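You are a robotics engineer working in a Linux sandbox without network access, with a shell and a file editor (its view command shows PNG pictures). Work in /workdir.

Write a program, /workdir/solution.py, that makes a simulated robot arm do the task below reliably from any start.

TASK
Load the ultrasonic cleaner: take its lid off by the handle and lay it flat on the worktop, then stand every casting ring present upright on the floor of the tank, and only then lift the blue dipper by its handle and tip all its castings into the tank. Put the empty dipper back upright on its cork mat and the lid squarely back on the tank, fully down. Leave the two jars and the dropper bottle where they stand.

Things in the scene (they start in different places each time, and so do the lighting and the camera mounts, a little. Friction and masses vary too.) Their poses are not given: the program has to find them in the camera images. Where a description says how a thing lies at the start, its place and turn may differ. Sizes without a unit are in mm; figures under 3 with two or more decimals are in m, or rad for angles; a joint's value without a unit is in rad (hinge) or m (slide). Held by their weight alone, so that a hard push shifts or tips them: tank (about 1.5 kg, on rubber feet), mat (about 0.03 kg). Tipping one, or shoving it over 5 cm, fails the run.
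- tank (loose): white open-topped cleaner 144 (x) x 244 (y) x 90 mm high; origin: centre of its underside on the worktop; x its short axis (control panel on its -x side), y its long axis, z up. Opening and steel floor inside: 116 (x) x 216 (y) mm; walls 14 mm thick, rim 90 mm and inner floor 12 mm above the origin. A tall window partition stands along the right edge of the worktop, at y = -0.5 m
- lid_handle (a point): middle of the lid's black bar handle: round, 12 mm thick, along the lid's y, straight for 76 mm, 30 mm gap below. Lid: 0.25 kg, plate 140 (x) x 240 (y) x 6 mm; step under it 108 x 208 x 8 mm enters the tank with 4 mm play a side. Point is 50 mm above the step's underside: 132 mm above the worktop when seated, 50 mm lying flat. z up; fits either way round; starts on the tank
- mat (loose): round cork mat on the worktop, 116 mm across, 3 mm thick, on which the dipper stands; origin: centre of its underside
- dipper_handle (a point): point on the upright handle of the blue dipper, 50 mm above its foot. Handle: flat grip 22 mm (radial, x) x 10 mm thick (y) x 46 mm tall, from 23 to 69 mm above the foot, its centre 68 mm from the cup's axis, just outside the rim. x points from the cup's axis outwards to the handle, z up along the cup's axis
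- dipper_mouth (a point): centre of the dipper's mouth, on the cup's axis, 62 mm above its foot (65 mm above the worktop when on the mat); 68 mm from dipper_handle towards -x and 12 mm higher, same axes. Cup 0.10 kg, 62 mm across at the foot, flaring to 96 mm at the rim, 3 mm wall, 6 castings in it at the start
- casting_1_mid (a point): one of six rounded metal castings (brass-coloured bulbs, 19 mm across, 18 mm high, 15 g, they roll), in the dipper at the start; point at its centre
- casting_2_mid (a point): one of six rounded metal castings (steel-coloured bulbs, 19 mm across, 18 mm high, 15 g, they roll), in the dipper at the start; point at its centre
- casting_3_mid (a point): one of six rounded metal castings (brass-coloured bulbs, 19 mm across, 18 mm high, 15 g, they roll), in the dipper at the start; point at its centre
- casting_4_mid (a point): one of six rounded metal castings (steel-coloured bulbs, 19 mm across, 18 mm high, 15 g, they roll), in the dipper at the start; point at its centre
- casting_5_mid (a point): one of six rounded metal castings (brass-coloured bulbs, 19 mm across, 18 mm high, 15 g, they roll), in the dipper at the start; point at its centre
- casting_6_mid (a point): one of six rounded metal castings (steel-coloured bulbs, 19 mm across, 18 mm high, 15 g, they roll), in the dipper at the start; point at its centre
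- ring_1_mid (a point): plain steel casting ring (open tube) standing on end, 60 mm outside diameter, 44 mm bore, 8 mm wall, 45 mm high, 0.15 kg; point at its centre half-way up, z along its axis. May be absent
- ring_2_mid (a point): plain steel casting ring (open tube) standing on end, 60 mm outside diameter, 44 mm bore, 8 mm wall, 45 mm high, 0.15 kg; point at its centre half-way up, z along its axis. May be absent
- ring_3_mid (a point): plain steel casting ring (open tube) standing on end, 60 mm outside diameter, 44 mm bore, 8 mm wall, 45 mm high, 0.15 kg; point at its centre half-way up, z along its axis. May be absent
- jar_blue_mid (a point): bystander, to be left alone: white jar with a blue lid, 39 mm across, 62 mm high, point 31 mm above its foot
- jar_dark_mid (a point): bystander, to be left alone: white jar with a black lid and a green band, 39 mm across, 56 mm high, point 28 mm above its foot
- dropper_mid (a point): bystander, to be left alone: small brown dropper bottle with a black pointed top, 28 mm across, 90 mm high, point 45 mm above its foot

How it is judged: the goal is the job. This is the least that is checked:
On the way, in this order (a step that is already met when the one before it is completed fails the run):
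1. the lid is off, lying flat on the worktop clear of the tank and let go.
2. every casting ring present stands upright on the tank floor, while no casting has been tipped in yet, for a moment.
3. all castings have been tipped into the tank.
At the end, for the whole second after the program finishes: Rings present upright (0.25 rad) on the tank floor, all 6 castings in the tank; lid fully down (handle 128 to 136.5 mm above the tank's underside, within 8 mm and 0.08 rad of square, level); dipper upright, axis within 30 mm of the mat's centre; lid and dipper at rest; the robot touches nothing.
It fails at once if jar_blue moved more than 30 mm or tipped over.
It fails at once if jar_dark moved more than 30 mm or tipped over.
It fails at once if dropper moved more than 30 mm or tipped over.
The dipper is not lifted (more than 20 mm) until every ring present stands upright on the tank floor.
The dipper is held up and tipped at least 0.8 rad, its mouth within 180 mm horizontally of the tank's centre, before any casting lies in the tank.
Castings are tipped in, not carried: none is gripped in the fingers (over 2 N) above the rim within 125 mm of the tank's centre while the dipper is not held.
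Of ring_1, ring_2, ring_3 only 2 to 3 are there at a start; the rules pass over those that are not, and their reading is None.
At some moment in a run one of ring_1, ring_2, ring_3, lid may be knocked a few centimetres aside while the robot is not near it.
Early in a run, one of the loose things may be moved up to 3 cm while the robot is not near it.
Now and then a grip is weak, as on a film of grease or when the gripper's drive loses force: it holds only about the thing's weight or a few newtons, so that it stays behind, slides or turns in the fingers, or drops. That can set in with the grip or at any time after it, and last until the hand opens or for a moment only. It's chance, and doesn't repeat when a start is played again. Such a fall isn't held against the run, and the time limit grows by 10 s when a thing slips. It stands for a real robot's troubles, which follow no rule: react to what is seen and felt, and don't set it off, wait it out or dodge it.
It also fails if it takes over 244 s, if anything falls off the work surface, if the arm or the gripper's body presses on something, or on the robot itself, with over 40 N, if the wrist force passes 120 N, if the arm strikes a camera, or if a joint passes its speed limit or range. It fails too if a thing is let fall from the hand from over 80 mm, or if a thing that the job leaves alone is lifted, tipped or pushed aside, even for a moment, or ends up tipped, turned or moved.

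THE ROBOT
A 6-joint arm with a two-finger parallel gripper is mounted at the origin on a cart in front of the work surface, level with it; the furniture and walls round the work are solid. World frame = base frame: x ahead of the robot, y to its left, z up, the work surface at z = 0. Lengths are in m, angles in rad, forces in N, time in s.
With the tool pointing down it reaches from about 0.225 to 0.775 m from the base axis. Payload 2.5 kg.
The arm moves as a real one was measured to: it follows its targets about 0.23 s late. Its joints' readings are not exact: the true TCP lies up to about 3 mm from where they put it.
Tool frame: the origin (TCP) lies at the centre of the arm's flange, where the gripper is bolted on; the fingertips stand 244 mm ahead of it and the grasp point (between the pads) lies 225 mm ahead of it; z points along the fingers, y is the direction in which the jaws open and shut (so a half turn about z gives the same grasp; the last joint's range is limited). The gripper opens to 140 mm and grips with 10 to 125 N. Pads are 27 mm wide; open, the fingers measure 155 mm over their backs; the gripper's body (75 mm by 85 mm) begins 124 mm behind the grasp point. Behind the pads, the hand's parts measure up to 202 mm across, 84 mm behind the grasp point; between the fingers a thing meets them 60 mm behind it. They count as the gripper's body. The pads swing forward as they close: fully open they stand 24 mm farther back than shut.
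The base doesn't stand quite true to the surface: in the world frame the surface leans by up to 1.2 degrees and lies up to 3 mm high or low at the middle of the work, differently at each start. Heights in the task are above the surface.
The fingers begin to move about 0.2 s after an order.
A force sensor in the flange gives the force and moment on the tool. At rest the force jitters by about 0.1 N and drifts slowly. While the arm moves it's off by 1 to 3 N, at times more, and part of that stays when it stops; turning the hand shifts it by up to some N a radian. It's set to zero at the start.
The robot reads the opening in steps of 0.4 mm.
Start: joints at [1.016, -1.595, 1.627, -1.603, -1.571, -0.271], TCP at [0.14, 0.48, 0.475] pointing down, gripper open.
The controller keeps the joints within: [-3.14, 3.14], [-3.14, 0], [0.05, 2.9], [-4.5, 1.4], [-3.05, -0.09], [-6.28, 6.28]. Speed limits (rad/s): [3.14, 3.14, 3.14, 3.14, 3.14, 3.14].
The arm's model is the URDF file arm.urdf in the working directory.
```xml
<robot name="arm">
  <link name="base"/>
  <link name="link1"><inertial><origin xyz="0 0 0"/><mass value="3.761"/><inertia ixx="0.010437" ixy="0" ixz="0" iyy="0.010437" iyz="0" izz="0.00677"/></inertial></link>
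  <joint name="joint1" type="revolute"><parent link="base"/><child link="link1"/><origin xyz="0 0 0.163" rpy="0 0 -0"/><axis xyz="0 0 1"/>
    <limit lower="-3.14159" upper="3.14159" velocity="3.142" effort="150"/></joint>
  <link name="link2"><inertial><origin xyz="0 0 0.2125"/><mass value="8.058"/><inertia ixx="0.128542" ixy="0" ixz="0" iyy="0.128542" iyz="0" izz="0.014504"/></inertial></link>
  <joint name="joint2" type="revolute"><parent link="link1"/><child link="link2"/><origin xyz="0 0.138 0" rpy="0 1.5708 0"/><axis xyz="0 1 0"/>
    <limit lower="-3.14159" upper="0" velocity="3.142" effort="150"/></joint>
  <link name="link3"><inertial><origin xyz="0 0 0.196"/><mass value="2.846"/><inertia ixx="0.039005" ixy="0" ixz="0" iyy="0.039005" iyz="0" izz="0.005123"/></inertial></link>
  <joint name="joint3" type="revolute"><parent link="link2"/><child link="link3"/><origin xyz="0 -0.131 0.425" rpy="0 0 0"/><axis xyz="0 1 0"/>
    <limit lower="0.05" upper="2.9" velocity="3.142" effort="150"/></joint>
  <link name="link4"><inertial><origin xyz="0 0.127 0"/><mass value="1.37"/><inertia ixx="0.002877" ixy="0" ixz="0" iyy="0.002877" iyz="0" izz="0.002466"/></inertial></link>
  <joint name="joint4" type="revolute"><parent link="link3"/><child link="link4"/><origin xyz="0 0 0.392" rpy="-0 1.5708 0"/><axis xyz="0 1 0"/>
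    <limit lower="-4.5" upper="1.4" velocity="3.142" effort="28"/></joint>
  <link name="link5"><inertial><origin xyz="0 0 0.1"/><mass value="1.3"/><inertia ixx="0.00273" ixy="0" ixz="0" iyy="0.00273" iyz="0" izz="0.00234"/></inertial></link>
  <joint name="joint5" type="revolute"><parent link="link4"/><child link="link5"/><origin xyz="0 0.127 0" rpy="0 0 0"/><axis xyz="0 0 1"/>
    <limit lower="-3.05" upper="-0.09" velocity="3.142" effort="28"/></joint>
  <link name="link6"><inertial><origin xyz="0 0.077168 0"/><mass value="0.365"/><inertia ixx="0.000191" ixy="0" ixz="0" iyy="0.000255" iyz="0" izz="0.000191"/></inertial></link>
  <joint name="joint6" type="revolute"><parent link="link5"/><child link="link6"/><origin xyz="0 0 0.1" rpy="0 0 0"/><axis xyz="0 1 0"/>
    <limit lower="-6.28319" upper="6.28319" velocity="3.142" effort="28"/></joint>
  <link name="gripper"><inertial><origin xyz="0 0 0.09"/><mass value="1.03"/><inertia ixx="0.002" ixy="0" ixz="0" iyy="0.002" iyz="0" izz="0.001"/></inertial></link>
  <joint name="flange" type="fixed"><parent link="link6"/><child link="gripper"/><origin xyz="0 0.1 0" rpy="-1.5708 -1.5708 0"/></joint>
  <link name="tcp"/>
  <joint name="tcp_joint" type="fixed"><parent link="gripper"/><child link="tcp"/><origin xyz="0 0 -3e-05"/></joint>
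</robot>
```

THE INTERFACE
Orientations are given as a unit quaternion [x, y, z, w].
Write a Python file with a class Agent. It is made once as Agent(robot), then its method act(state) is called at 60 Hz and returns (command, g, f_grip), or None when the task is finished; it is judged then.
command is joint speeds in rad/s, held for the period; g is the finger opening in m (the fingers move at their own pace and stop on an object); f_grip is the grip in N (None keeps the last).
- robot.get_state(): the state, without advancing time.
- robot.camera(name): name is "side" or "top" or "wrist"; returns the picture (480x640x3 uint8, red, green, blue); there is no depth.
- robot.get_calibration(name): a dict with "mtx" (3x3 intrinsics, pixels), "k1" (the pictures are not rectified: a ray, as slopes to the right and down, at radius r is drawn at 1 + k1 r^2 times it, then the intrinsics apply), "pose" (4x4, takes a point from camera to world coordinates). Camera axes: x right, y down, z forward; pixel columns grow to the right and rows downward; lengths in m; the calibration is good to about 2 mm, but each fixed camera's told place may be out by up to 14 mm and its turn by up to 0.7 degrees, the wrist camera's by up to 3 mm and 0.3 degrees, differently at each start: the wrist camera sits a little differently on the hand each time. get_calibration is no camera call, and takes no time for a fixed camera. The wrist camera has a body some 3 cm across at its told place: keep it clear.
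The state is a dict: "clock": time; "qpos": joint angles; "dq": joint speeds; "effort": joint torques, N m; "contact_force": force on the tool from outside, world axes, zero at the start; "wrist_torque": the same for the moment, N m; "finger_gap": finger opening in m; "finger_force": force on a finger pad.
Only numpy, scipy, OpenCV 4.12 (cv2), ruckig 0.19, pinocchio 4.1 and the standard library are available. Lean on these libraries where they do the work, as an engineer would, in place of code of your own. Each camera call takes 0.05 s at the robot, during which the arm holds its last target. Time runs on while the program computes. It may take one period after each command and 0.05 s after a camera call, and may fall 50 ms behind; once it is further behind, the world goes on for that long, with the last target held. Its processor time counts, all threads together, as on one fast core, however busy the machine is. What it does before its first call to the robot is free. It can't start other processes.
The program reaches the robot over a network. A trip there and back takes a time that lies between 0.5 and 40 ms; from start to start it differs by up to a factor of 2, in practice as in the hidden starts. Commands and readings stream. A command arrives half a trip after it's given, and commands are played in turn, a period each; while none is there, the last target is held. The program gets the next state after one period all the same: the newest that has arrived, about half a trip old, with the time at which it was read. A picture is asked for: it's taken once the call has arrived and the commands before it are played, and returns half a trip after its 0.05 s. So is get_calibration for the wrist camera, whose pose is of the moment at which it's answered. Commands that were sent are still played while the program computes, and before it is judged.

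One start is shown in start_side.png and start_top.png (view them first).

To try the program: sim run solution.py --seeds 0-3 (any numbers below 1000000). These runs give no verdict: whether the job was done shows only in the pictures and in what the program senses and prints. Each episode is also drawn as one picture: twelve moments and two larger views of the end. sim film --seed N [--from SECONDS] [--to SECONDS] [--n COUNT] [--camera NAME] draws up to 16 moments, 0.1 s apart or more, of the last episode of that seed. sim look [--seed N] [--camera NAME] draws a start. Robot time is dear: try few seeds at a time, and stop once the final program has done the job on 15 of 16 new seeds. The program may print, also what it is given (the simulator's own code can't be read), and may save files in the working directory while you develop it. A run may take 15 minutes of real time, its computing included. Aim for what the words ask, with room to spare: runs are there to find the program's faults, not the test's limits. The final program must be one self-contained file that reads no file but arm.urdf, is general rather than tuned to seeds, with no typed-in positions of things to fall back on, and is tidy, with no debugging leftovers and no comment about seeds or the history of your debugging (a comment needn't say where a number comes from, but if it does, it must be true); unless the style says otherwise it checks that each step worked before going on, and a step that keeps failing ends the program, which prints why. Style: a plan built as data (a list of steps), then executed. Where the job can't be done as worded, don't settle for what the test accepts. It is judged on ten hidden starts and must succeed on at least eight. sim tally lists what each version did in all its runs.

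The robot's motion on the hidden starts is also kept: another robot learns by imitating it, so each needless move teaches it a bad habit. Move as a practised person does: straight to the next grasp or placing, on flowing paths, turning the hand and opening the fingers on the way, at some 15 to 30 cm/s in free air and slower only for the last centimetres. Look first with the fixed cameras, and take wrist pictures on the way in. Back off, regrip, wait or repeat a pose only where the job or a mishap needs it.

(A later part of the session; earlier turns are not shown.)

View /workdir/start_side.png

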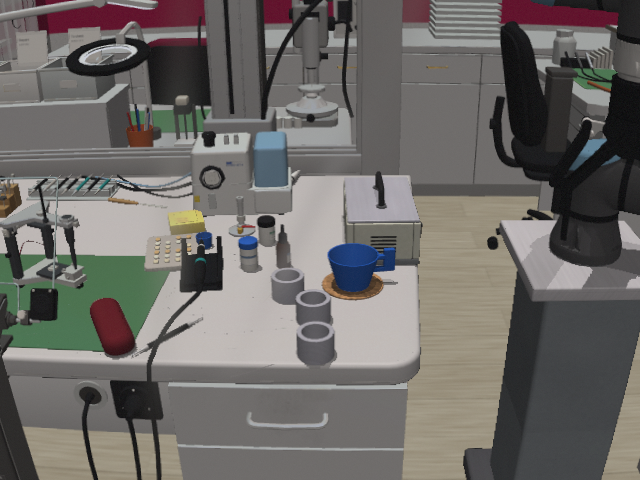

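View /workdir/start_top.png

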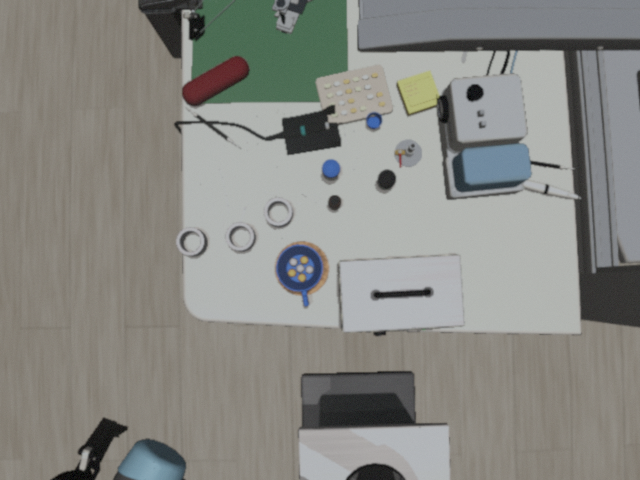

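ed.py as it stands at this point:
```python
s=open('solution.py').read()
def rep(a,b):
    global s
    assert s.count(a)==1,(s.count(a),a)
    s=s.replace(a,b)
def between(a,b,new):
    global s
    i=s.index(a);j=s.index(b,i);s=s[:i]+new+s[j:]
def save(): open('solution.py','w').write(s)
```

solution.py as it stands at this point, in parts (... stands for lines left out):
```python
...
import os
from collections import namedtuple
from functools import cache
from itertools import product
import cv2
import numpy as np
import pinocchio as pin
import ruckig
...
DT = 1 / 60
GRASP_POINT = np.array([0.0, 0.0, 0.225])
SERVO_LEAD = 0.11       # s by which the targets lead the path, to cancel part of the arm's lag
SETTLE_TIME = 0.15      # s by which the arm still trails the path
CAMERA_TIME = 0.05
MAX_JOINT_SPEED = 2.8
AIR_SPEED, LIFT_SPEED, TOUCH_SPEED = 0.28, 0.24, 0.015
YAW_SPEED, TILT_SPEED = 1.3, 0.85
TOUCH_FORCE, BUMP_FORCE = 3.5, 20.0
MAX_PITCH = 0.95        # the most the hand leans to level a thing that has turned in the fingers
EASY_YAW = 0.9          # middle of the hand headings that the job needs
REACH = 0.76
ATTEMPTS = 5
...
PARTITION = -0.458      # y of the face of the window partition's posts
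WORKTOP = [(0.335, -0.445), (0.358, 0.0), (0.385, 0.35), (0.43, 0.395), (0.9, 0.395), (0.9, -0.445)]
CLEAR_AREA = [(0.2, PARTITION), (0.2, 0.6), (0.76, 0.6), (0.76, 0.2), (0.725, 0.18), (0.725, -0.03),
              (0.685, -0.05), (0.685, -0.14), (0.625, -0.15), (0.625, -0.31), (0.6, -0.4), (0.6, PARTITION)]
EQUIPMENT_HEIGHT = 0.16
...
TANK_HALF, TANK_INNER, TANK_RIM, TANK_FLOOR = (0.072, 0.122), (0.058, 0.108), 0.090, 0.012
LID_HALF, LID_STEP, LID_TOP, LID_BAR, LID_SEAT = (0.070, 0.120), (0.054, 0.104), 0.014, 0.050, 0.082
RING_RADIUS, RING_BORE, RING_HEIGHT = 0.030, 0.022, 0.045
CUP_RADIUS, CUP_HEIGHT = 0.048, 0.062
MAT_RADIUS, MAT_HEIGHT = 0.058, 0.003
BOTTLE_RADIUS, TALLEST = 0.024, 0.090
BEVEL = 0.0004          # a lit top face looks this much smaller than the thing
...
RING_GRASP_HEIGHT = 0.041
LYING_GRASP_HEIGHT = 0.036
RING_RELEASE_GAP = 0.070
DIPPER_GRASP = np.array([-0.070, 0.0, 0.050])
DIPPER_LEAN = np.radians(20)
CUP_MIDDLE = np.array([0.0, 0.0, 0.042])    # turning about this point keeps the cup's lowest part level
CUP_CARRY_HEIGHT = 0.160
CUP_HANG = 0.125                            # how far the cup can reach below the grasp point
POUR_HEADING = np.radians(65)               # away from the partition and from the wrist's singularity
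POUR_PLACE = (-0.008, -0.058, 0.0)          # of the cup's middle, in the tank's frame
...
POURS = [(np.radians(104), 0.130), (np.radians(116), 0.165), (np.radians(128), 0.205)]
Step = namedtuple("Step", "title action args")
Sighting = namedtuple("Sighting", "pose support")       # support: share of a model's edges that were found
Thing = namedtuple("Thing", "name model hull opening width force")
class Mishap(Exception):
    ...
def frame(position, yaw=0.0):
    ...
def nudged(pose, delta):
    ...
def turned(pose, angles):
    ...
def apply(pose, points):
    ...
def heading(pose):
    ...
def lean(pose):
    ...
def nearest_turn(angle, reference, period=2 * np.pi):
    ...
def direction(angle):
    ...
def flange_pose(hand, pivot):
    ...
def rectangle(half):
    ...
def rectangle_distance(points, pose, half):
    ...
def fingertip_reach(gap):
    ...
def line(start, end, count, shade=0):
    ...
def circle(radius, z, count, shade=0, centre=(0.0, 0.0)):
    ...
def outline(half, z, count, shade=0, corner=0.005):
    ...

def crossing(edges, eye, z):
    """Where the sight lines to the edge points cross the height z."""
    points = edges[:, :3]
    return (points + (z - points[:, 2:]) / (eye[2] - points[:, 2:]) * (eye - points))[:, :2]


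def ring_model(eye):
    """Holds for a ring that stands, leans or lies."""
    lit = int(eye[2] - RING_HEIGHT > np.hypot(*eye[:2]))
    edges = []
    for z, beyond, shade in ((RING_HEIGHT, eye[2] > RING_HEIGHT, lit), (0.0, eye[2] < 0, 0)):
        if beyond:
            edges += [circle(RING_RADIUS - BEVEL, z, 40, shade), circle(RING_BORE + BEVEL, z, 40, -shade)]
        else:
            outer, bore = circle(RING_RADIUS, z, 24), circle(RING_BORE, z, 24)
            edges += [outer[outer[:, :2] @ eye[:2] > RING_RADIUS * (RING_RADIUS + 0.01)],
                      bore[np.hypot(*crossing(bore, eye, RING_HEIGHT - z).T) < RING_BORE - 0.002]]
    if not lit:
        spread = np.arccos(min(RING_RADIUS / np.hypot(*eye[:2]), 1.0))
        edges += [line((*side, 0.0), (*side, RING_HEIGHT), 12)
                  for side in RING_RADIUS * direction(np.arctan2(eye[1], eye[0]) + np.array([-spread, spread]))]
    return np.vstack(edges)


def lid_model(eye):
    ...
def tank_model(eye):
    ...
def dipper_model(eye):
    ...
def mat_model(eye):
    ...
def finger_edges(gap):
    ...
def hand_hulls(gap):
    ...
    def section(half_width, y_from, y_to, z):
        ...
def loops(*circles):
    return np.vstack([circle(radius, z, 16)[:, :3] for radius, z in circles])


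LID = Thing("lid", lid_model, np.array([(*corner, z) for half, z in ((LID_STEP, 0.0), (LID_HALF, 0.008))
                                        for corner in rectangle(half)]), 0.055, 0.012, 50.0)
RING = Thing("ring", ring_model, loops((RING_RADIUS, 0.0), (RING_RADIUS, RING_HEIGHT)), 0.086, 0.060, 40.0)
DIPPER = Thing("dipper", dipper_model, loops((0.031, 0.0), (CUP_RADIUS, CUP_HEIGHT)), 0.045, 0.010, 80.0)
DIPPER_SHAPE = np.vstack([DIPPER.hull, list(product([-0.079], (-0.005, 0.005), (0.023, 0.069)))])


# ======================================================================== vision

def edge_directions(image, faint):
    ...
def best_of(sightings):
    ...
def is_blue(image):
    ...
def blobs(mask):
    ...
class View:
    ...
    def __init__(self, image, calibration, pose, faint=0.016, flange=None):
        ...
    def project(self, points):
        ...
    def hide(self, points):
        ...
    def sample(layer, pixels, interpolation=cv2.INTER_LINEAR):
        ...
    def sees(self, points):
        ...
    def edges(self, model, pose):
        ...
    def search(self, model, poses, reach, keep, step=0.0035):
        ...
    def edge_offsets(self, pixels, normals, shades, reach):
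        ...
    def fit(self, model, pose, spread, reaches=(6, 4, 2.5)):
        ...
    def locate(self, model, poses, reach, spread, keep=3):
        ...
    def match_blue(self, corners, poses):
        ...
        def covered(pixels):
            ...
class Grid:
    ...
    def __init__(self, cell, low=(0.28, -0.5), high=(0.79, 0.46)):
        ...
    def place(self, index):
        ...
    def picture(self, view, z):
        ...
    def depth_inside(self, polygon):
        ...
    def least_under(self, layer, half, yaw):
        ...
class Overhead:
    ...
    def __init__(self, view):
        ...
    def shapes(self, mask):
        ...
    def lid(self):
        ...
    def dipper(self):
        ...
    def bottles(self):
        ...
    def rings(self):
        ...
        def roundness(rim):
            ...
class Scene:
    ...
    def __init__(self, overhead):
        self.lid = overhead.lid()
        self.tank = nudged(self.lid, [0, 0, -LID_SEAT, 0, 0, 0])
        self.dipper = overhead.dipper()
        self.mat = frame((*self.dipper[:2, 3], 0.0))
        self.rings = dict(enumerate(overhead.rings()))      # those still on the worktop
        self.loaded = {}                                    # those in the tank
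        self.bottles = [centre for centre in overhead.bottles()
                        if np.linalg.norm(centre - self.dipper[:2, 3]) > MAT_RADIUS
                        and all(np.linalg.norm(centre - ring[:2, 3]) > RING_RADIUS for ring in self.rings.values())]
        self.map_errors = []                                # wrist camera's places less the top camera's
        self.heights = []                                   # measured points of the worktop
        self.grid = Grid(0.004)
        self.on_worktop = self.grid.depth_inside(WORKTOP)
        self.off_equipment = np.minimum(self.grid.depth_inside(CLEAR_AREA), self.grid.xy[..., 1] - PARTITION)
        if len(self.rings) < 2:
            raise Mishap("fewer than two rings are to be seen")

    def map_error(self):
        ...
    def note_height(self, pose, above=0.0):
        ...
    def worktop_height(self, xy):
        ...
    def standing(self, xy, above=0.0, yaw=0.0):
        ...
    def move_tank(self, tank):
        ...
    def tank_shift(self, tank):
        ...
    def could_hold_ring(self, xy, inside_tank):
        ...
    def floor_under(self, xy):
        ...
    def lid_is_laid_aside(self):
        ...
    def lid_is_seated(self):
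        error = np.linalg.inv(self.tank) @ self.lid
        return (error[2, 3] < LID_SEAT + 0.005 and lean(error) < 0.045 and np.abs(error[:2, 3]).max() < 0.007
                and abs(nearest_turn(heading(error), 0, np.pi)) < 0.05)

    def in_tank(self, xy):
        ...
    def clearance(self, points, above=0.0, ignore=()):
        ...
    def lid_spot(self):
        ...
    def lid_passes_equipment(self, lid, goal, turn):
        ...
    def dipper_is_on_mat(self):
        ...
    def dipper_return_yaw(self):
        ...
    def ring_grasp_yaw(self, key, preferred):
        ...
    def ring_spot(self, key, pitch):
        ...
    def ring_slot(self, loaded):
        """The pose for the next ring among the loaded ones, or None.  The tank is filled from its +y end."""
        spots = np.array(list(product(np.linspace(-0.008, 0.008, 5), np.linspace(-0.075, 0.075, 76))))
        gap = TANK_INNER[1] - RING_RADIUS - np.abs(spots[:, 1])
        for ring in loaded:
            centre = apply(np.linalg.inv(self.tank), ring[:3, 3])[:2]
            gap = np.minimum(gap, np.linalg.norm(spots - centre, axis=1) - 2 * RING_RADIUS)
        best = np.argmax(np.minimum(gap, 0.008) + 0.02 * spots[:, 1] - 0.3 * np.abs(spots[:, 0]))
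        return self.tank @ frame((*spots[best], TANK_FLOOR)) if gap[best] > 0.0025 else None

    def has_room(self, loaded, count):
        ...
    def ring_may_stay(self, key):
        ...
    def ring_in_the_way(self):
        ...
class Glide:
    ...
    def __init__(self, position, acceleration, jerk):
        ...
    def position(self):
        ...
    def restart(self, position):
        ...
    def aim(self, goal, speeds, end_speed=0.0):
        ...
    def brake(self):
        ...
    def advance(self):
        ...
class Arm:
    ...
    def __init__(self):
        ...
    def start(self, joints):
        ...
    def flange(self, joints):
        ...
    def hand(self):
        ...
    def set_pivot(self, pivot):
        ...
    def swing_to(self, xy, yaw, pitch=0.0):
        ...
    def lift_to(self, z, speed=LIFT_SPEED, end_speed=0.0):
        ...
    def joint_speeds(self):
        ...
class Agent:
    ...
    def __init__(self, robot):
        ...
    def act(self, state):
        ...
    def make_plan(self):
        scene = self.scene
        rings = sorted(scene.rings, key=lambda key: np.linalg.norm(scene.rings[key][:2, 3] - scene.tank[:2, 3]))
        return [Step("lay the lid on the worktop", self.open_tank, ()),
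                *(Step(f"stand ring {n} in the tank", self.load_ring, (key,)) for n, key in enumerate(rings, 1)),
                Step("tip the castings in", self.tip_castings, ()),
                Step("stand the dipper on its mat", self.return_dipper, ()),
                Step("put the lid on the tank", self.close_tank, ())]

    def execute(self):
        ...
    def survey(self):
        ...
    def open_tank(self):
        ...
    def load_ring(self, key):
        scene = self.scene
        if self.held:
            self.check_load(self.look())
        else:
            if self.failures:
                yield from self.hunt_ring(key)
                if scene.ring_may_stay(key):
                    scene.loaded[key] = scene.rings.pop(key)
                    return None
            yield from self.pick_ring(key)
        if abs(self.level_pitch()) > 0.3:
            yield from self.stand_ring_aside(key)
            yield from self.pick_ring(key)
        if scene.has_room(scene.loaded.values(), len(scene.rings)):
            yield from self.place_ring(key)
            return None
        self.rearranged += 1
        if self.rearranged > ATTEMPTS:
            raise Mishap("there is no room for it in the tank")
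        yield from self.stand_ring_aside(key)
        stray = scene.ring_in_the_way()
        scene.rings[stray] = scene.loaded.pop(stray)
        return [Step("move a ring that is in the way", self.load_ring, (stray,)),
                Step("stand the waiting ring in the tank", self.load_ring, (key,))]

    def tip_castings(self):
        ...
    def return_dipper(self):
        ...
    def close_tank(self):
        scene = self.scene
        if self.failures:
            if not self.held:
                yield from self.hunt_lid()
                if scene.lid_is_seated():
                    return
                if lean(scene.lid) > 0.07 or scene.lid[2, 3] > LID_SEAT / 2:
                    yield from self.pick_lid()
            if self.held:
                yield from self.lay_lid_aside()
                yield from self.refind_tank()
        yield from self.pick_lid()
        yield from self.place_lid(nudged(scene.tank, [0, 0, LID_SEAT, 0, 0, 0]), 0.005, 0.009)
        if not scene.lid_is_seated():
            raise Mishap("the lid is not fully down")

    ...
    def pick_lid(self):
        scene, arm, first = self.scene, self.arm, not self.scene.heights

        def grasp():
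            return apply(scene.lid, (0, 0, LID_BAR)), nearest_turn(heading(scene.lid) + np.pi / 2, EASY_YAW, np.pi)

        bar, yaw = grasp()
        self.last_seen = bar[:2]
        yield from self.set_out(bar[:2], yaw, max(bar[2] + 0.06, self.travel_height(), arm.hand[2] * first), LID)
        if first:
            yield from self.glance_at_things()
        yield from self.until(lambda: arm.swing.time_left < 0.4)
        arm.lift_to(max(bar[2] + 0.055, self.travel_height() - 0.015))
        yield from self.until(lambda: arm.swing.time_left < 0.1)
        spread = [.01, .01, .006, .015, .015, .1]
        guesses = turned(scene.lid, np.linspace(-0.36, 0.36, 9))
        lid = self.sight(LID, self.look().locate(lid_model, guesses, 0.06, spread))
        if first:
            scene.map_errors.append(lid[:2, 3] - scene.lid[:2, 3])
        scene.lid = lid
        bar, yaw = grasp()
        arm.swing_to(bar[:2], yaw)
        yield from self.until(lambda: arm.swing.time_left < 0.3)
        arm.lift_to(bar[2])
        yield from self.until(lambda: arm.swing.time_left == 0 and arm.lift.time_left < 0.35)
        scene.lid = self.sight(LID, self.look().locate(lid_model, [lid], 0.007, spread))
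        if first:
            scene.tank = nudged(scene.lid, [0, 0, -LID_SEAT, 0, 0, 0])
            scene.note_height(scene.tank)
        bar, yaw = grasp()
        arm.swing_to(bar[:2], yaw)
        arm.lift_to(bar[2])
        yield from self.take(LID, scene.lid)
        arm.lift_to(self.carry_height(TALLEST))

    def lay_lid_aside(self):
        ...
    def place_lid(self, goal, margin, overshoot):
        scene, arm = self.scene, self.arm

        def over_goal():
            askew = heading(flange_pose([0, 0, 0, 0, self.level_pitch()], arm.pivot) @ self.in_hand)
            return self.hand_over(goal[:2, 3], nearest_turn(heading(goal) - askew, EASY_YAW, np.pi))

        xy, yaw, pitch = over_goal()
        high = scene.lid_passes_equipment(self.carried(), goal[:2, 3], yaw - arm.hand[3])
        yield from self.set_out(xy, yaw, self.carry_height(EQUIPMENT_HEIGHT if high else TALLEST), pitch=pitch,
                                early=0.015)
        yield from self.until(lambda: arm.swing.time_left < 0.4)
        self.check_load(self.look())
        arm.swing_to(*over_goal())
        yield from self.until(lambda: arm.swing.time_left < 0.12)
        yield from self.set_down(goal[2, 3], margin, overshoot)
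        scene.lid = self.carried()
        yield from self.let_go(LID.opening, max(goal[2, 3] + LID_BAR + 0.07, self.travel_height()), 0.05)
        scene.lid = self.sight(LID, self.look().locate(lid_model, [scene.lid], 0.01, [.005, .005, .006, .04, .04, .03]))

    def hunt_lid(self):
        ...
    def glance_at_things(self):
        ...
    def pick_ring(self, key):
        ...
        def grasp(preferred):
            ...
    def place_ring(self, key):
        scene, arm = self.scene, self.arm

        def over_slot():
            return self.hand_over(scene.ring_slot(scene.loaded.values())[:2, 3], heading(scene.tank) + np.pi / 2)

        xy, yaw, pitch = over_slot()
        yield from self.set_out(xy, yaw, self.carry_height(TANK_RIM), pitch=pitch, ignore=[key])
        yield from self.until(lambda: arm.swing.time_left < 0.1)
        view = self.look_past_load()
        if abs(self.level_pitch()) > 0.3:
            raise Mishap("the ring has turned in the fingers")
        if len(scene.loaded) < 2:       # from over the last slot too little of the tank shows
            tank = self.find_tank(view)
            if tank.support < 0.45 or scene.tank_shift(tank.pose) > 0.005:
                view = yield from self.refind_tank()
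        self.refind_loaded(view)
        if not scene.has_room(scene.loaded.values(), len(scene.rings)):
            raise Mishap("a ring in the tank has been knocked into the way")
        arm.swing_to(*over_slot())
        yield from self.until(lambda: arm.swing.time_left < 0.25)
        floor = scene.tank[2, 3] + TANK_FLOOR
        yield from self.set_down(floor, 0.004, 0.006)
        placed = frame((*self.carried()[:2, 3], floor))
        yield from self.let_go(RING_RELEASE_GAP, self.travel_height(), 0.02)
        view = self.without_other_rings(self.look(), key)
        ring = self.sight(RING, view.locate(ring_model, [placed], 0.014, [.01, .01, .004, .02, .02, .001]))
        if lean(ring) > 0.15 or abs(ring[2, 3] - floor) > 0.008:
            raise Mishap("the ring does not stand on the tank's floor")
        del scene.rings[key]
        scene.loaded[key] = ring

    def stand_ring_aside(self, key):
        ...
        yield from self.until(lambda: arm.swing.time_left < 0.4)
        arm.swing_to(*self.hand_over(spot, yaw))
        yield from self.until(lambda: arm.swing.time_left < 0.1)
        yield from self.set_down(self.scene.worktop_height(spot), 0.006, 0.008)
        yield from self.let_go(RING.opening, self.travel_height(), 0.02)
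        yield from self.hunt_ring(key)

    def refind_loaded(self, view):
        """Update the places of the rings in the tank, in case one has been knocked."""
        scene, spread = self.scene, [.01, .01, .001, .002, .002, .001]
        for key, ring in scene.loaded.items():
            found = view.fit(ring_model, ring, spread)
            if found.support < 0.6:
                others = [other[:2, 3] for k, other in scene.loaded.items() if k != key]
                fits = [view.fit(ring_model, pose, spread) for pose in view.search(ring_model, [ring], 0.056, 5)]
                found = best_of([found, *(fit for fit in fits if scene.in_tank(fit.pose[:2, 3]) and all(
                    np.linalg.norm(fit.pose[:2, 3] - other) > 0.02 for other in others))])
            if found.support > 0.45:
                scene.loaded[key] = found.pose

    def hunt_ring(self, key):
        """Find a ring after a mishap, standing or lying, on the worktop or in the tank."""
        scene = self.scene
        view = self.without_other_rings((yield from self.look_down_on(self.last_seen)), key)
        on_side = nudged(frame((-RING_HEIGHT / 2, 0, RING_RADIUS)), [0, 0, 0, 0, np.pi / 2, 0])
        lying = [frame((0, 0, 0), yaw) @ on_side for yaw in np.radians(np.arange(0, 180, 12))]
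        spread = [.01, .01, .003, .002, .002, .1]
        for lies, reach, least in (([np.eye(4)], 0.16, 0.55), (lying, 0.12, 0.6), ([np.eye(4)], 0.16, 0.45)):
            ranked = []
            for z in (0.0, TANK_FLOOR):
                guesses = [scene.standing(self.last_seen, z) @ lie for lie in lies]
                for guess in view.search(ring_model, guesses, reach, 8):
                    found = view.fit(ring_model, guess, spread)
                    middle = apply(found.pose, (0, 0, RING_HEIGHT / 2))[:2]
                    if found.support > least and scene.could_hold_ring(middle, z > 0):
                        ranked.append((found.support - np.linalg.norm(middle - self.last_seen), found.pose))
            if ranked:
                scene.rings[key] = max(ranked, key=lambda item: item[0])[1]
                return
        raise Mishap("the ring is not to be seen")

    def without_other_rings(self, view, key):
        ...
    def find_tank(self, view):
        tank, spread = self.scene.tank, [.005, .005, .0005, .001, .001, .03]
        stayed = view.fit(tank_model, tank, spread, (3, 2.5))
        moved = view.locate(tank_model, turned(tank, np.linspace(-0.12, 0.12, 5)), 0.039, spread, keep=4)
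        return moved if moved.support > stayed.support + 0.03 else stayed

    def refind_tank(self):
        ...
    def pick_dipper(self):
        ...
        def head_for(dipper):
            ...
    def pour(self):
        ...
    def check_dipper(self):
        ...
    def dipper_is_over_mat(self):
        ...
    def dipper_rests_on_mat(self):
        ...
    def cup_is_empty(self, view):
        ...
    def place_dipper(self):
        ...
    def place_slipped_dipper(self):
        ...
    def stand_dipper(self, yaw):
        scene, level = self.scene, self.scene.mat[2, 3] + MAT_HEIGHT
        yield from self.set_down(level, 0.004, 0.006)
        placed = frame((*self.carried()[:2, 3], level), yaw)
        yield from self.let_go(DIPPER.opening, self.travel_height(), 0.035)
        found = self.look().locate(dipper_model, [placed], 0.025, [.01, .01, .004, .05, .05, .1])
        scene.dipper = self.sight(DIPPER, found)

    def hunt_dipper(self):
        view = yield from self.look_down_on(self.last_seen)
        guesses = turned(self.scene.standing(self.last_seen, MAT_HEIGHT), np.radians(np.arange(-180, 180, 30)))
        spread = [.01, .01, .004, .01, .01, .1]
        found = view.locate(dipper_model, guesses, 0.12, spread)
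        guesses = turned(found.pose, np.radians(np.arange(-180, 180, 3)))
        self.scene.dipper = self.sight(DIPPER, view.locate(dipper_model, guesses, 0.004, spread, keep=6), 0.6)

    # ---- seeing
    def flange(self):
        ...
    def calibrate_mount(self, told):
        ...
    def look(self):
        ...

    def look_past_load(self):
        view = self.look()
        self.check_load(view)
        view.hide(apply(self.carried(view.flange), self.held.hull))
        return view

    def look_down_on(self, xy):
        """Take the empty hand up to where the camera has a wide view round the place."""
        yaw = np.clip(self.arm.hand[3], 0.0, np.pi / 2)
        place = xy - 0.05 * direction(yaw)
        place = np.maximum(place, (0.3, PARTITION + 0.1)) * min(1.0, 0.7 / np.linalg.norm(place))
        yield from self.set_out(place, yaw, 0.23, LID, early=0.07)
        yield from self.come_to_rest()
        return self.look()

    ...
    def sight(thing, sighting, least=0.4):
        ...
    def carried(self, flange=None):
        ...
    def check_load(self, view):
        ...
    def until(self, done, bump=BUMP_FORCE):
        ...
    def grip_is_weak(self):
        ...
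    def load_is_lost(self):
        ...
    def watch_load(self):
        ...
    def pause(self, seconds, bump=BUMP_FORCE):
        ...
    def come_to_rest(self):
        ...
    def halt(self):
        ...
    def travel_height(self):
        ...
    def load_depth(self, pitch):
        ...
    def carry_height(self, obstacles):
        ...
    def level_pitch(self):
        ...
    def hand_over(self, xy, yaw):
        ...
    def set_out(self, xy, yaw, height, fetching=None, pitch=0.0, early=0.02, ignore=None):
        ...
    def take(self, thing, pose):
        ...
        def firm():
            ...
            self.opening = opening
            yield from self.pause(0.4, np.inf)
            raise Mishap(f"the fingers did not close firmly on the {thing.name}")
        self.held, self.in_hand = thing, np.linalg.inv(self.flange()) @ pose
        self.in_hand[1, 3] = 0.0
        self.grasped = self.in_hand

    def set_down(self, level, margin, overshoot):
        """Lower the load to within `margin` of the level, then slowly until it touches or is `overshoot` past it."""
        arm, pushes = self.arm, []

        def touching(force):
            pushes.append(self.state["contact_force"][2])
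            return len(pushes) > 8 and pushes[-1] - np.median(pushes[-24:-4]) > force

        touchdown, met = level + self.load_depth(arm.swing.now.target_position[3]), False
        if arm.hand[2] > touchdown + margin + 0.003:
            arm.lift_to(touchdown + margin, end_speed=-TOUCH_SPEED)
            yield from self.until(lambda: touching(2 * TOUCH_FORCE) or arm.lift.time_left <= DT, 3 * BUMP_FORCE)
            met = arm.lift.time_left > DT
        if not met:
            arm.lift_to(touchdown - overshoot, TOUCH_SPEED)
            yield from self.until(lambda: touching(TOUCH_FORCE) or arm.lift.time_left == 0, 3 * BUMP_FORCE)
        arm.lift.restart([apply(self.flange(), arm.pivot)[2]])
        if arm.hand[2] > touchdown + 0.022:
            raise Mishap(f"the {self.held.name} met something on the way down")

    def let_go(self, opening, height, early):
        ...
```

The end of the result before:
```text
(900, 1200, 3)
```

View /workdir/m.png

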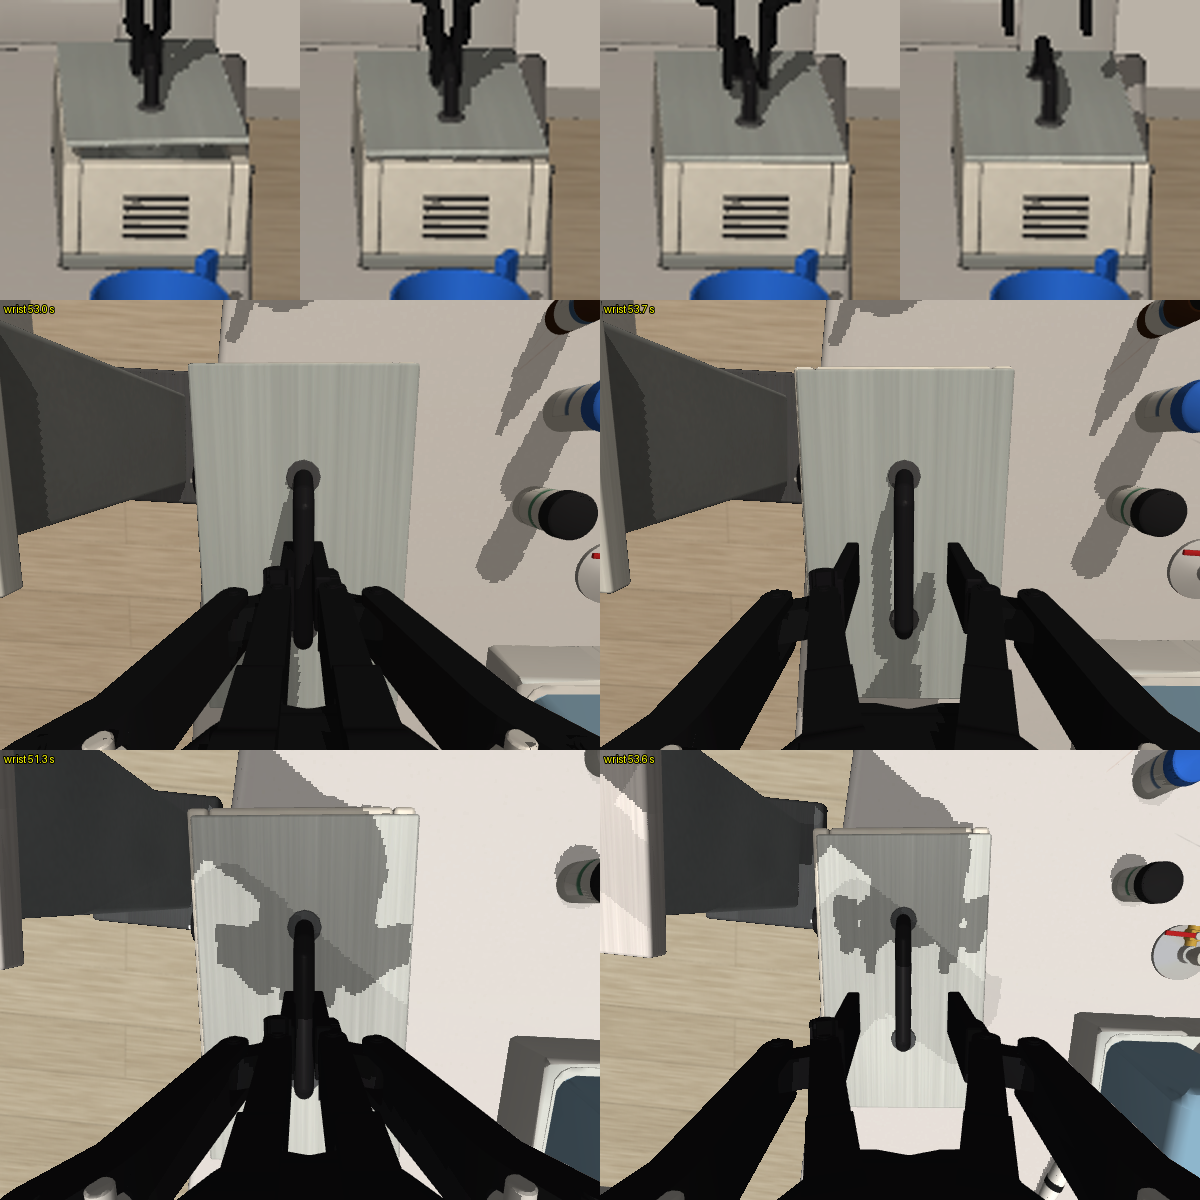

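```bash
cd /workdir; f(){ sim film "$@" | grep -o '/workdir\S*png'; }; A=$(f --seed 101 --from 4.0 --to 4.5 --n 2 --camera wrist); B=$(f --seed 101 --from 5.5 --to 45 --n 4 --camera top);  python - $A $B <<'E'
import cv2,sys,numpy as np
a,b=[cv2.imread(p) for p in sys.argv[1:]]
t=[b[r*450:r*450+450,k*600:k*600+600] for r in range(2) for k in range(2)]
z=[cv2.resize(i[235:335,320:470],(600,400),interpolation=cv2.INTER_CUBIC) for i in t]
cv2.imwrite('m.png',np.vstack([a[:450],np.hstack(z[:2]),np.hstack(z[2:])]))
E
```

View /workdir/m.png

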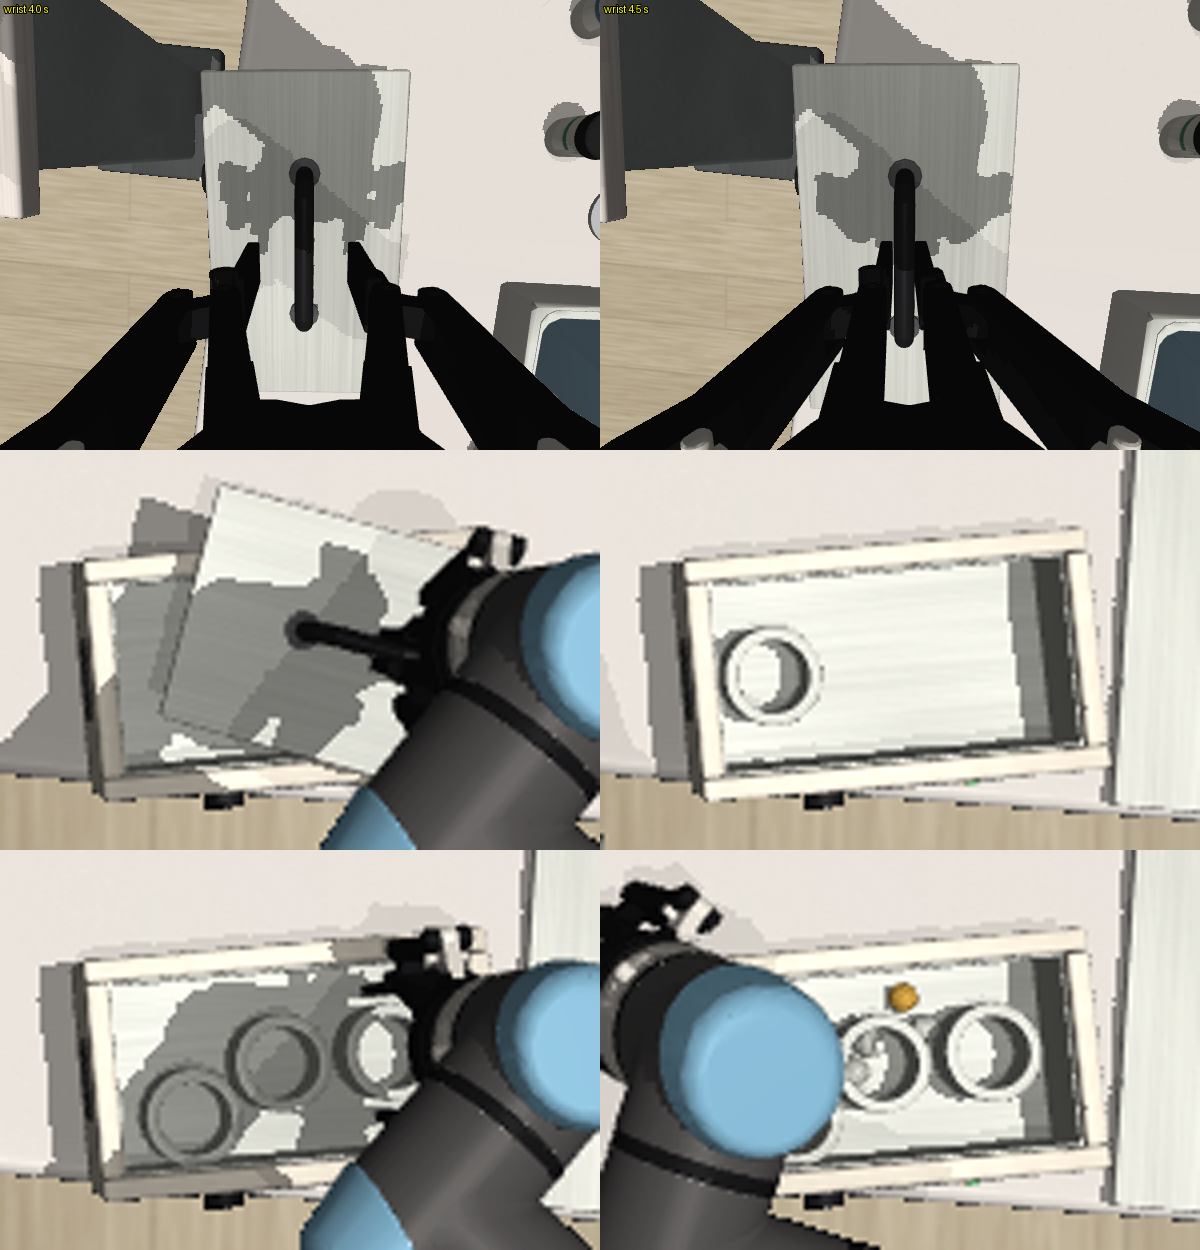

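```bash
cd /workdir; cat > t13.py <<'E'
import pickle,numpy as np
from solution import *
np.set_printoptions(precision=1,suppress=True)
for s in (2,5,6,7,9,10,11,12,13,14):
    d=pickle.load(open(f'data/run{s}.pkl','rb'))
    lids=[f for f in d['fits'] if f[1]=='lid_model'];lid=lids[1][2]
    print(s,'lid lean',lid[:2,2]*1e3,'1st-2nd',1e3*(lids[0][2]-lid)[:3,3],'end',1e3*(lids[-1][2]-lid)[:3,3],round(1e3*lean(np.linalg.inv(lid)@lids[-1][2])),end=' | tank: ')
    for f in d['fits']:
        if f[1]=='tank_model':print(f[0],1e3*(apply(f[2],(0,0,.082))-lid[:3,3]),f"{1e3*(heading(f[2])-heading(lid)):.0f}",round(f[3],2),end='; ')
    print()
E
python t13.py
```

```text
2 lid lean [ -1.6 -11.4] 1st-2nd [0.4 0.7 3.3] end [0.1 1.7 1.2] 10 | tank: 6 [-0.  -0.5  0.5] -2 0.75; 6 [-0.  -0.5  0.5] -2 0.75; 9 [-0.6 -1.5 -0.5] -3 0.67; 9 [-0.7 -1.5 -0.5] -3 0.67; 
5 lid lean [ 5.  -1.9] 1st-2nd [ 0.1 -0.5 -1.4] end [0.6 0.6 1.4] 8 | tank: 6 [-0.1  0.  -0. ] -4 0.62; 6 [0.1 2.1 0.1] -6 0.63; 9 [ 0.2 -0.  -0.2] 1 0.6; 9 [-0.  -0.  -0.3] -2 0.6; 12 [ 0.1  0.3 -0.2] 0 0.58; 12 [-0.   0.3 -0.1] -0 0.59; 
6 lid lean [22.1  3.1] 1st-2nd [ 0.3 -0.3 -1. ] end [-0.6  0.7  1.2] 9 | tank: 9 [ 0.9  0.1 -0.2] -7 0.71; 9 [ 0.9  0.1 -0.2] -7 0.71; 12 [0.6 0.9 0.1] -6 0.6; 12 [0.5 0.9 0.1] -5 0.62; 15 [ 1.2 -0.4 -0.4] 8 0.49; 15 [ 0.7 24.3 -0.1] 2 0.61; 16 [0.7 0.9 0.1] -1 0.6; 16 [0.6 0.9 0.2] -2 0.61; 
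7 lid lean [-4.7 -0.4] 1st-2nd [ 0.5 -0.4 -2.1] end [-0.3 -0.  -1.1] 12 | tank: 6 [ 0.   0.3 -0.6] 1 0.65; 6 [ 0.3  1.6 -0.3] -3 0.68; 9 [-0.3 -0.  -0.8] -1 0.6; 9 [ 0.7  0.5 -0.6] 14 0.6; 12 [-0.1  0.1 -0.3] -1 0.58; 12 [-0.   0.2 -0.3] -1 0.58; 
9 lid lean [16.6  8.5] 1st-2nd [ 0.8 -0.5 -0.6] end [-0.4 -0.4  2.8] 15 | tank: 6 [1.1 0.6 0.8] -2 0.66; 6 [1.  0.6 0.8] -2 0.65; 9 [0.7 0.5 0.9] -1 0.57; 9 [ 1.1 -1.3 -0.6] -4 0.63; 13 [0.6 0.2 0.3] -6 0.72; 13 [0.2 0.1 0.1] -2 0.76; 16 [0.9 0.6 0.8] -1 0.57; 16 [ 1.3 -1.  -0.8] -3 0.62; 
10 lid lean [15.3 15. ] 1st-2nd [ 0.1 -0.5 -0.6] end [-0.4  0.6  0.6] 10 | tank: 6 [-0.3  0.7 -0.2] -8 0.6; 6 [-0.4  0.8 -0.4] -5 0.63; 9 [ 0.5  0.8 -0.5] -7 0.6; 9 [ 0.2  0.8 -0.3] -9 0.61; 
11 lid lean [-8.5  8.4] 1st-2nd [ 0.6 -2.3 -1.3] end [ 53.9 232.2 -83. ] 8 | tank: 6 [-0.9 -0.6  0.5] -8 0.65; 6 [-0.9 -0.6  0.5] -7 0.66; 9 [-0.6 -1.5  0.2] -5 0.56; 9 [-0.5 -2.4 -0.7] -4 0.66; 
12 lid lean [-11.9  15.9] 1st-2nd [ 0.1 -0.3 -0.7] end [-0.1  0.2  0.8] 9 | tank: 6 [-0.7  1.1  0.2] -4 0.72; 6 [-0.6  1.1  0.3] -5 0.72; 9 [-0.4  0.7  0. ] -6 0.62; 9 [-0.   0.3 -0.1] -18 0.65; 
13 lid lean [12.2  1.8] 1st-2nd [ 0.3 -0.3 -1.1] end [ -32.1 -232.8  -83.9] 10 | tank: 6 [ 0.2 -0.1 -0.6] -6 0.7; 6 [ 0.1 -0.1 -0.6] -6 0.7; 9 [ 0.7  0.8 -0.2] -1 0.6; 9 [ 0.7  0.8 -0.2] -1 0.6; 
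14 lid lean [-4.7 11.5] 1st-2nd [ 0.2 -0.3 -1.1] end [-0.  -1.  -1.8] 24 | tank: 6 [-0.7 -0.8  0.3] -6 0.7; 6 [-0.8 -0.7  0.3] -7 0.71; 9 [-0.3  0.2 -0.1] -3 0.56; 9 [-0.2 -0.2 -0.4] -2 0.57;
```

```bash
cd /workdir; cp solution.py v3.py; cat > e4.py <<'E'
from ed import *
rep("0.086, 0.060, 40.0)","0.086, 0.060, 25.0)")
# consistent frames between lid and tank
rep("self.tank = nudged(self.lid, [0, 0, -LID_SEAT, 0, 0, 0])","self.tank = self.lid @ frame((0, 0, -LID_SEAT))")
rep("scene.tank = nudged(scene.lid, [0, 0, -LID_SEAT, 0, 0, 0])","scene.tank = scene.lid @ frame((0, 0, -LID_SEAT))")
rep("self.place_lid(nudged(scene.tank, [0, 0, LID_SEAT, 0, 0, 0]), 0.005, 0.009)","self.place_lid(scene.tank @ frame((0, 0, LID_SEAT)), 0.005, 0.009)")
rep('''        return (error[2, 3] < LID_SEAT + 0.005 and lean(error) < 0.045 and np.abs(error[:2, 3]).max() < 0.007
                and abs(nearest_turn(heading(error), 0, np.pi)) < 0.05)
''','''        highest = apply(error, LID.hull[LID.hull[:, 2] == 0])[:, 2].max()
        return (highest < LID_SEAT + 0.0055 and np.abs(error[:2, 3]).max() < 0.007
                and abs(nearest_turn(heading(error), 0, np.pi)) < 0.05)
''')
rep("max(goal[2, 3] + LID_BAR + 0.07, self.travel_height()), 0.05)","max(goal[2, 3] + LID_BAR + 0.07, self.travel_height()), 0.025)")
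rep("if gap[best] > 0.0025 else None","if gap[best] > 0.003 else None")
rep('''        return moved if moved.support > stayed.support + 0.03 else stayed
''','''        # A fit close by may only have caught the other side of a rounded edge, so it must be much the better.
        lead = 0.15 if self.scene.tank_shift(moved.pose) < 0.006 else 0.03
        return moved if moved.support > stayed.support + lead else stayed
''')
between('''        self.refind_loaded(view)
''','''        placed = frame((*self.carried()[:2, 3], floor))''','''        if not self.refind_loaded(view, 0.56):      # the held ring may hide a knocked one: look from further back
            arm.swing_to(xy - 0.06 * direction(yaw), yaw, pitch)
            yield from self.come_to_rest()
            if not self.refind_loaded(self.look_past_load(), 0.48):
                raise Mishap("a ring in the tank is not to be seen")
        if not scene.has_room(scene.loaded.values(), len(scene.rings)):
            raise Mishap("a ring in the tank has been knocked into the way")
        xy, yaw, pitch = over_slot()
        arm.swing_to(xy, yaw, pitch)
        yield from self.until(lambda: arm.swing.time_left < 0.25)
        floor = scene.tank[2, 3] + TANK_FLOOR
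        tight = scene.clearance(xy, 0.02, [key, "inside"]) < RING_RADIUS + 0.005
        yield from self.set_down(floor, 0.004, 0.006, LIFT_SPEED / 3 if tight else LIFT_SPEED)
''')
between('''    def refind_loaded(self, view):''','''    def hunt_ring(self, key):''','''    def refind_loaded(self, view, least):
        """Whether all rings in the tank show in the view; their places are updated, as one may have been knocked."""
        scene, spread = self.scene, [.01, .01, .001, .002, .002, .001]
        fits = {key: view.fit(ring_model, ring, spread) for key, ring in scene.loaded.items()}
        seen = {key: fit.pose for key, fit in fits.items() if fit.support > least}
        guesses = [scene.tank @ frame((0, y, TANK_FLOOR)) for y in (-0.05, 0.0, 0.05)]
        for key in fits.keys() - seen.keys():
            found = [view.fit(ring_model, pose, spread) for pose in view.search(ring_model, guesses, 0.032, 6)]
            found = [fit for fit in found if fit.support > least and scene.could_hold_ring(fit.pose[:2, 3], True)
                     and all(np.linalg.norm((fit.pose - other)[:2, 3]) > 0.05 for other in seen.values())]
            if not found:
                return False
            seen[key] = best_of(found).pose
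        scene.loaded = seen
        return True

''')
rep('''    def set_down(self, level, margin, overshoot):''','''    def set_down(self, level, margin, overshoot, speed=LIFT_SPEED):''')
rep("arm.lift_to(touchdown + margin, end_speed=-TOUCH_SPEED)","arm.lift_to(touchdown + margin, speed, -TOUCH_SPEED)")
# a thing that stayed behind is found without rising
rep('''        scene = self.scene
        view = yield from self.look_down_on(self.last_seen)
        lies =''','''        scene = self.scene
        if (yield from self.stayed_behind(LID, scene.lid)):
            return
        view = yield from self.look_down_on(self.last_seen)
        lies =''')
rep('''        scene = self.scene
        view = self.without_other_rings((yield''','''        scene = self.scene
        if (yield from self.stayed_behind(RING, scene.rings[key])):
            return
        view = self.without_other_rings((yield''')
rep('''    def hunt_dipper(self):
''','''    def hunt_dipper(self):
        if (yield from self.stayed_behind(DIPPER, self.scene.dipper)):
            return
''')
rep('''    def look_down_on(self, xy):''','''    def stayed_behind(self, thing, pose):
        """Whether, after a first mishap, the thing is still near its pose below the hand; the pose is updated."""
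        if self.failures != 1 or np.linalg.norm(self.last_seen - pose[:2, 3]) > 0.03:
            return False
        yield from self.pause(0.2)
        found = self.look().locate(thing.model, [pose], 0.014, [.01, .01, .004, .03, .03, .05])
        if found.support > 0.65:
            pose[:] = found.pose
        return found.support > 0.65

    def look_down_on(self, xy):''')
save()
E
python e4.py; awk 'length>120{print FILENAME":"FNR": "length}' solution.py
cat > t14.py <<'E'
# offline: supports of loaded rings at hover, and strongest false candidates
import pickle,numpy as np,time
from solution import *
np.set_printoptions(precision=1,suppress=True)
for s in (2,5,6,7,9,10,11,12,13,14):
    d=pickle.load(open(f'data/run{s}.pkl','rb'))
    lids=[f for f in d['fits'] if f[1]=='lid_model'];tank=lids[1][2]@frame((0,0,-LID_SEAT))
    e=np.linalg.inv(tank)@lids[-1][2];print(s,'seat corner',round(1e3*(apply(e,LID.hull[:4])[:,2].max()-LID_SEAT),1))
    for i in sorted({f[0] for f in d['fits'] if f[1]=='ring_model'}):
        fs=[f for f in d['fits'] if f[0]==i and f[1]=='ring_model']
        if not(0.05<d['pics'][i][3]<0.062 and len(fs)>1):continue
        v=View(d['pics'][i][1],d['lens'],d['pics'][i][2]);v.usable=fs[-1][4]
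        guesses=[tank@frame((0,y,TANK_FLOOR)) for y in (-.05,0,.05)];sp=[.01,.01,.001,.002,.002,.001]
        t=time.process_time();c=[v.fit(ring_model,p,sp) for p in v.search(ring_model,guesses,.032,6)];t=time.process_time()-t
        print('  pic',i,'fits',[round(float(f[3]),2) for f in fs[1:3]],'cands',*[f"{1e3*(np.linalg.inv(tank)@f.pose)[:2,3]}{f.support:.2f}" for f in c],round(t,3))
E
python t14.py
```

```text
2 seat corner 2.4
  pic 0 fits [0.72] cands [-28.6 -84.1]0.00 [-21.6 -83.5]0.00 [-14.7 -82.9]0.00 [ -7.7 -82.3]0.00 [ -0.7 -81.7]0.00 [  6.3 -81.1]0.00 0.008
  pic 9 fits [0.91] cands [-0.5 69.3]0.92 [ 6.  62.9]0.30 [-11.2  74.4]0.31 [-7.4 63.1]0.26 [ 4.7 74.9]0.25 [-1.3 77.3]0.30 0.029
5 seat corner 2.2
  pic 0 fits [0.73, 0.31] cands [-30.1 -82.9]0.00 [-23.1 -82.5]0.00 [-16.1 -82.2]0.00 [ -9.1 -81.9]0.00 [ -2.1 -81.6]0.00 [  4.9 -81.3]0.00 0.006
  pic 9 fits [0.82] cands [-0.5 69.9]0.86 [-5.  76.4]0.27 [ 6.6 63.6]0.28 [ 6.2 75.1]0.28 [-3.7 61.8]0.33 [-10.8  70.5]0.25 0.028
  pic 12 fits [0.79, 0.83] cands [-1.  70.4]0.82 [-0.3 -0.1]0.83 [-11.4  -0.4]0.29 [ 6.5 -6.1]0.29 [10.5  1.5]0.30 [-0.5  7.7]0.30 0.028
6 seat corner 2.2
  pic 0 fits [0.75, 0.35] cands [-31.5  49.4]0.00 [-31.3  42.4]0.00 [-31.6  56.4]0.00 [-31.2  35.4]0.00 [-31.8  63.4]0.00 [-32.1  30.9]0.00 0.005
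  pic 7 fits [0.9, 0.6] cands [ 7.9 79.6]0.35 [-6.  81.4]0.36 [14.6 77.4]0.31 [31.9 75.9]0.33 [-30.7  75.8]0.34 [-15.9  76.4]0.37 0.023
  pic 12 fits [0.9] cands [ 3.8 77.8]0.90 [ 8.6 77.3]0.27 [-7.4 74.8]0.31 [ 7.8 70.2]0.29 [-1.7 70.9]0.24 [-7.4 80.9]0.35 0.026
  pic 16 fits [0.9, 0.86] cands [ 3.7 77.9]0.90 [10.9 77.9]0.28 [10.1 69.8]0.25 [-8.2 74.5]0.33 [1.  8.6]0.84 [-6.7 82.6]0.32 0.027
7 seat corner 0.3
  pic 0 fits [0.72, 0.28] cands [-32.9 -39.4]0.41 [-32.9 -32.3]0.40 [-33.3 -20.9]0.29 [-29.1 -23.7]0.27 [-33.2 -44.8]0.38 [-30.6 -13.5]0.21 0.022
  pic 9 fits [0.83] cands [-1.3 69.8]0.87 [-10.7  72.6]0.31 [ 9.3 67.1]0.30 [-18.5  72.7]0.35 [ 5.5 74.8]0.29 [-4.7 78.2]0.28 0.027
  pic 12 fits [0.8, 0.86] cands [-1.9 70. ]0.84 [-1.2 -0.3]0.86 [-12.2  64.5]0.29 [-1.3  7.7]0.32 [-5.  -0.4]0.31 [-18.9  66.6]0.31 0.027
9 seat corner 4.4
  pic 0 fits [0.77, 0.71] cands [36.7 79.3]0.23 [33.3 72. ]0.00 [26.8 79.5]0.00 [ 5.9 81.1]0.00 [-8.1 82.2]0.00 [-1.1 81.7]0.00 0.008
  pic 9 fits [0.17, 0.92] cands [ 6.1 29.5]0.92 [ 6.1 29.5]0.92 [ 3.8 39.8]0.32 [ 9.1 38.2]0.28 [-21.2  73.1]0.21 [ 3.2 81.3]0.24 0.026
  pic 11 fits [0.89, 0.6] cands [-12.5  81.7]0.35 [-12.7  74.8]0.33 [-12.6  65.1]0.26 [-12.5  80.6]0.34 [-29.2  77.7]0.21 [-12.2  55.4]0.21 0.025
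  pic 16 fits [0.85] cands [ 0.4 69.7]0.89 [ 3.5 61.1]0.32 [ 7.7 73.1]0.30 [-10.1  74.9]0.28 [-10.5  65.2]0.30 [ 2.7 77.8]0.26 0.028
  pic 19 fits [0.81, 0.85] cands [-0.  70.1]0.86 [ 1.  -0.4]0.87 [ 3.7 -8.3]0.31 [-14.3   1.9]0.28 [ 7.5 73. ]0.33 [3.4 8.2]0.29 0.027
10 seat corner 1.7
  pic 0 fits [0.71, 0.71] cands [26.5 82.5]0.32 [19.8 74.4]0.22 [30.7 74.6]0.29 [ 9.7 83.2]0.23 [19.9 83.8]0.35 [12.1 75.5]0.00 0.019
  pic 9 fits [0.22, 0.8] cands [28.1 66.6]0.78 [28.3 58. ]0.31 [15.6 75.1]0.24 [29.1 74.7]0.29 [16.7 61.1]0.26 [22.9 78.9]0.24 0.027
  pic 12 fits [0.79, 0.79] cands [27.6 67. ]0.77 [0.5 4. ]0.77 [25.2 74. ]0.33 [19.4 69.7]0.26 [ 6.5 -2.7]0.31 [0.2 6.1]0.45 0.027
11 seat corner -80.7
  pic 0 fits [0.67] cands [-28.1 -84.5]0.00 [-21.2 -83.8]0.00 [-14.2 -83.1]0.00 [ -7.3 -82.4]0.00 [ -0.3 -81.7]0.00 [  6.7 -81. ]0.00 0.006
  pic 9 fits [0.8] cands [-1.2 69.1]0.79 [-1.1 69.2]0.77 [-1.2 69.1]0.79 [-11.1  73.3]0.27 [10.  72.7]0.29 [-3.3 77.2]0.28 0.027
12 seat corner 1.7
  pic 0 fits [0.7, 0.73] cands [ 5.5 77. ]0.22 [18.8 77.2]0.25 [31.5 77.1]0.24 [-14.6  82.7]0.24 [ 2.6 82.4]0.33 [24.6 77.2]0.26 0.022
  pic 9 fits [0.22, 0.85] cands [24.3 70.2]0.87 [28.  77.6]0.26 [30.8 65.4]0.33 [11.5 73.6]0.29 [23.  60.1]0.26 [34.  73.7]0.27 0.026
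  pic 12 fits [0.84, 0.84] cands [23.7 70.4]0.85 [-1.4  6.7]0.85 [23.7 70.4]0.85 [ 4.3 13.3]0.26 [22.4 59.3]0.30 [-5.  13.9]0.29 0.027
13 seat corner -83.6
  pic 0 fits [0.91] cands [-29.9 -83. ]0.00 [-23.  -82.6]0.00 [-16.  -82.3]0.00 [ -9. -82.]0.00 [ -2.  -81.6]0.00 [  5.  -81.3]0.00 0.006
  pic 9 fits [0.82] cands [ 0.6 69.5]0.87 [ 3.1 64.9]0.31 [ 9.9 75.3]0.31 [-13.   70.6]0.32 [-3.3 74. ]0.24 [ 7.9 63.6]0.27 0.026
14 seat corner 0.8
  pic 0 fits [0.56, 0.65] cands [-34.3 -78.4]0.00 [-27.4 -79. ]0.00 [-20.4 -79.7]0.00 [-13.4 -80.4]0.00 [ -6.5 -81. ]0.00 [  0.5 -81.7]0.00 0.006
  pic 9 fits [0.77] cands [-1.1 70.4]0.80 [ 8.7 74. ]0.31 [-12.3  75.1]0.30 [-1.9 61.2]0.29 [-8.6 65.6]0.31 [ 3.9 62.7]0.28 0.027
  pic 12 fits [0.77, 0.77] cands [-1.6 71. ]0.80 [-1.1  2.6]0.76 [-7.8 75.8]0.34 [-3.3 60.3]0.35 [-2.5 -6.1]0.31 [-10.7   0.4]0.27 0.026
```

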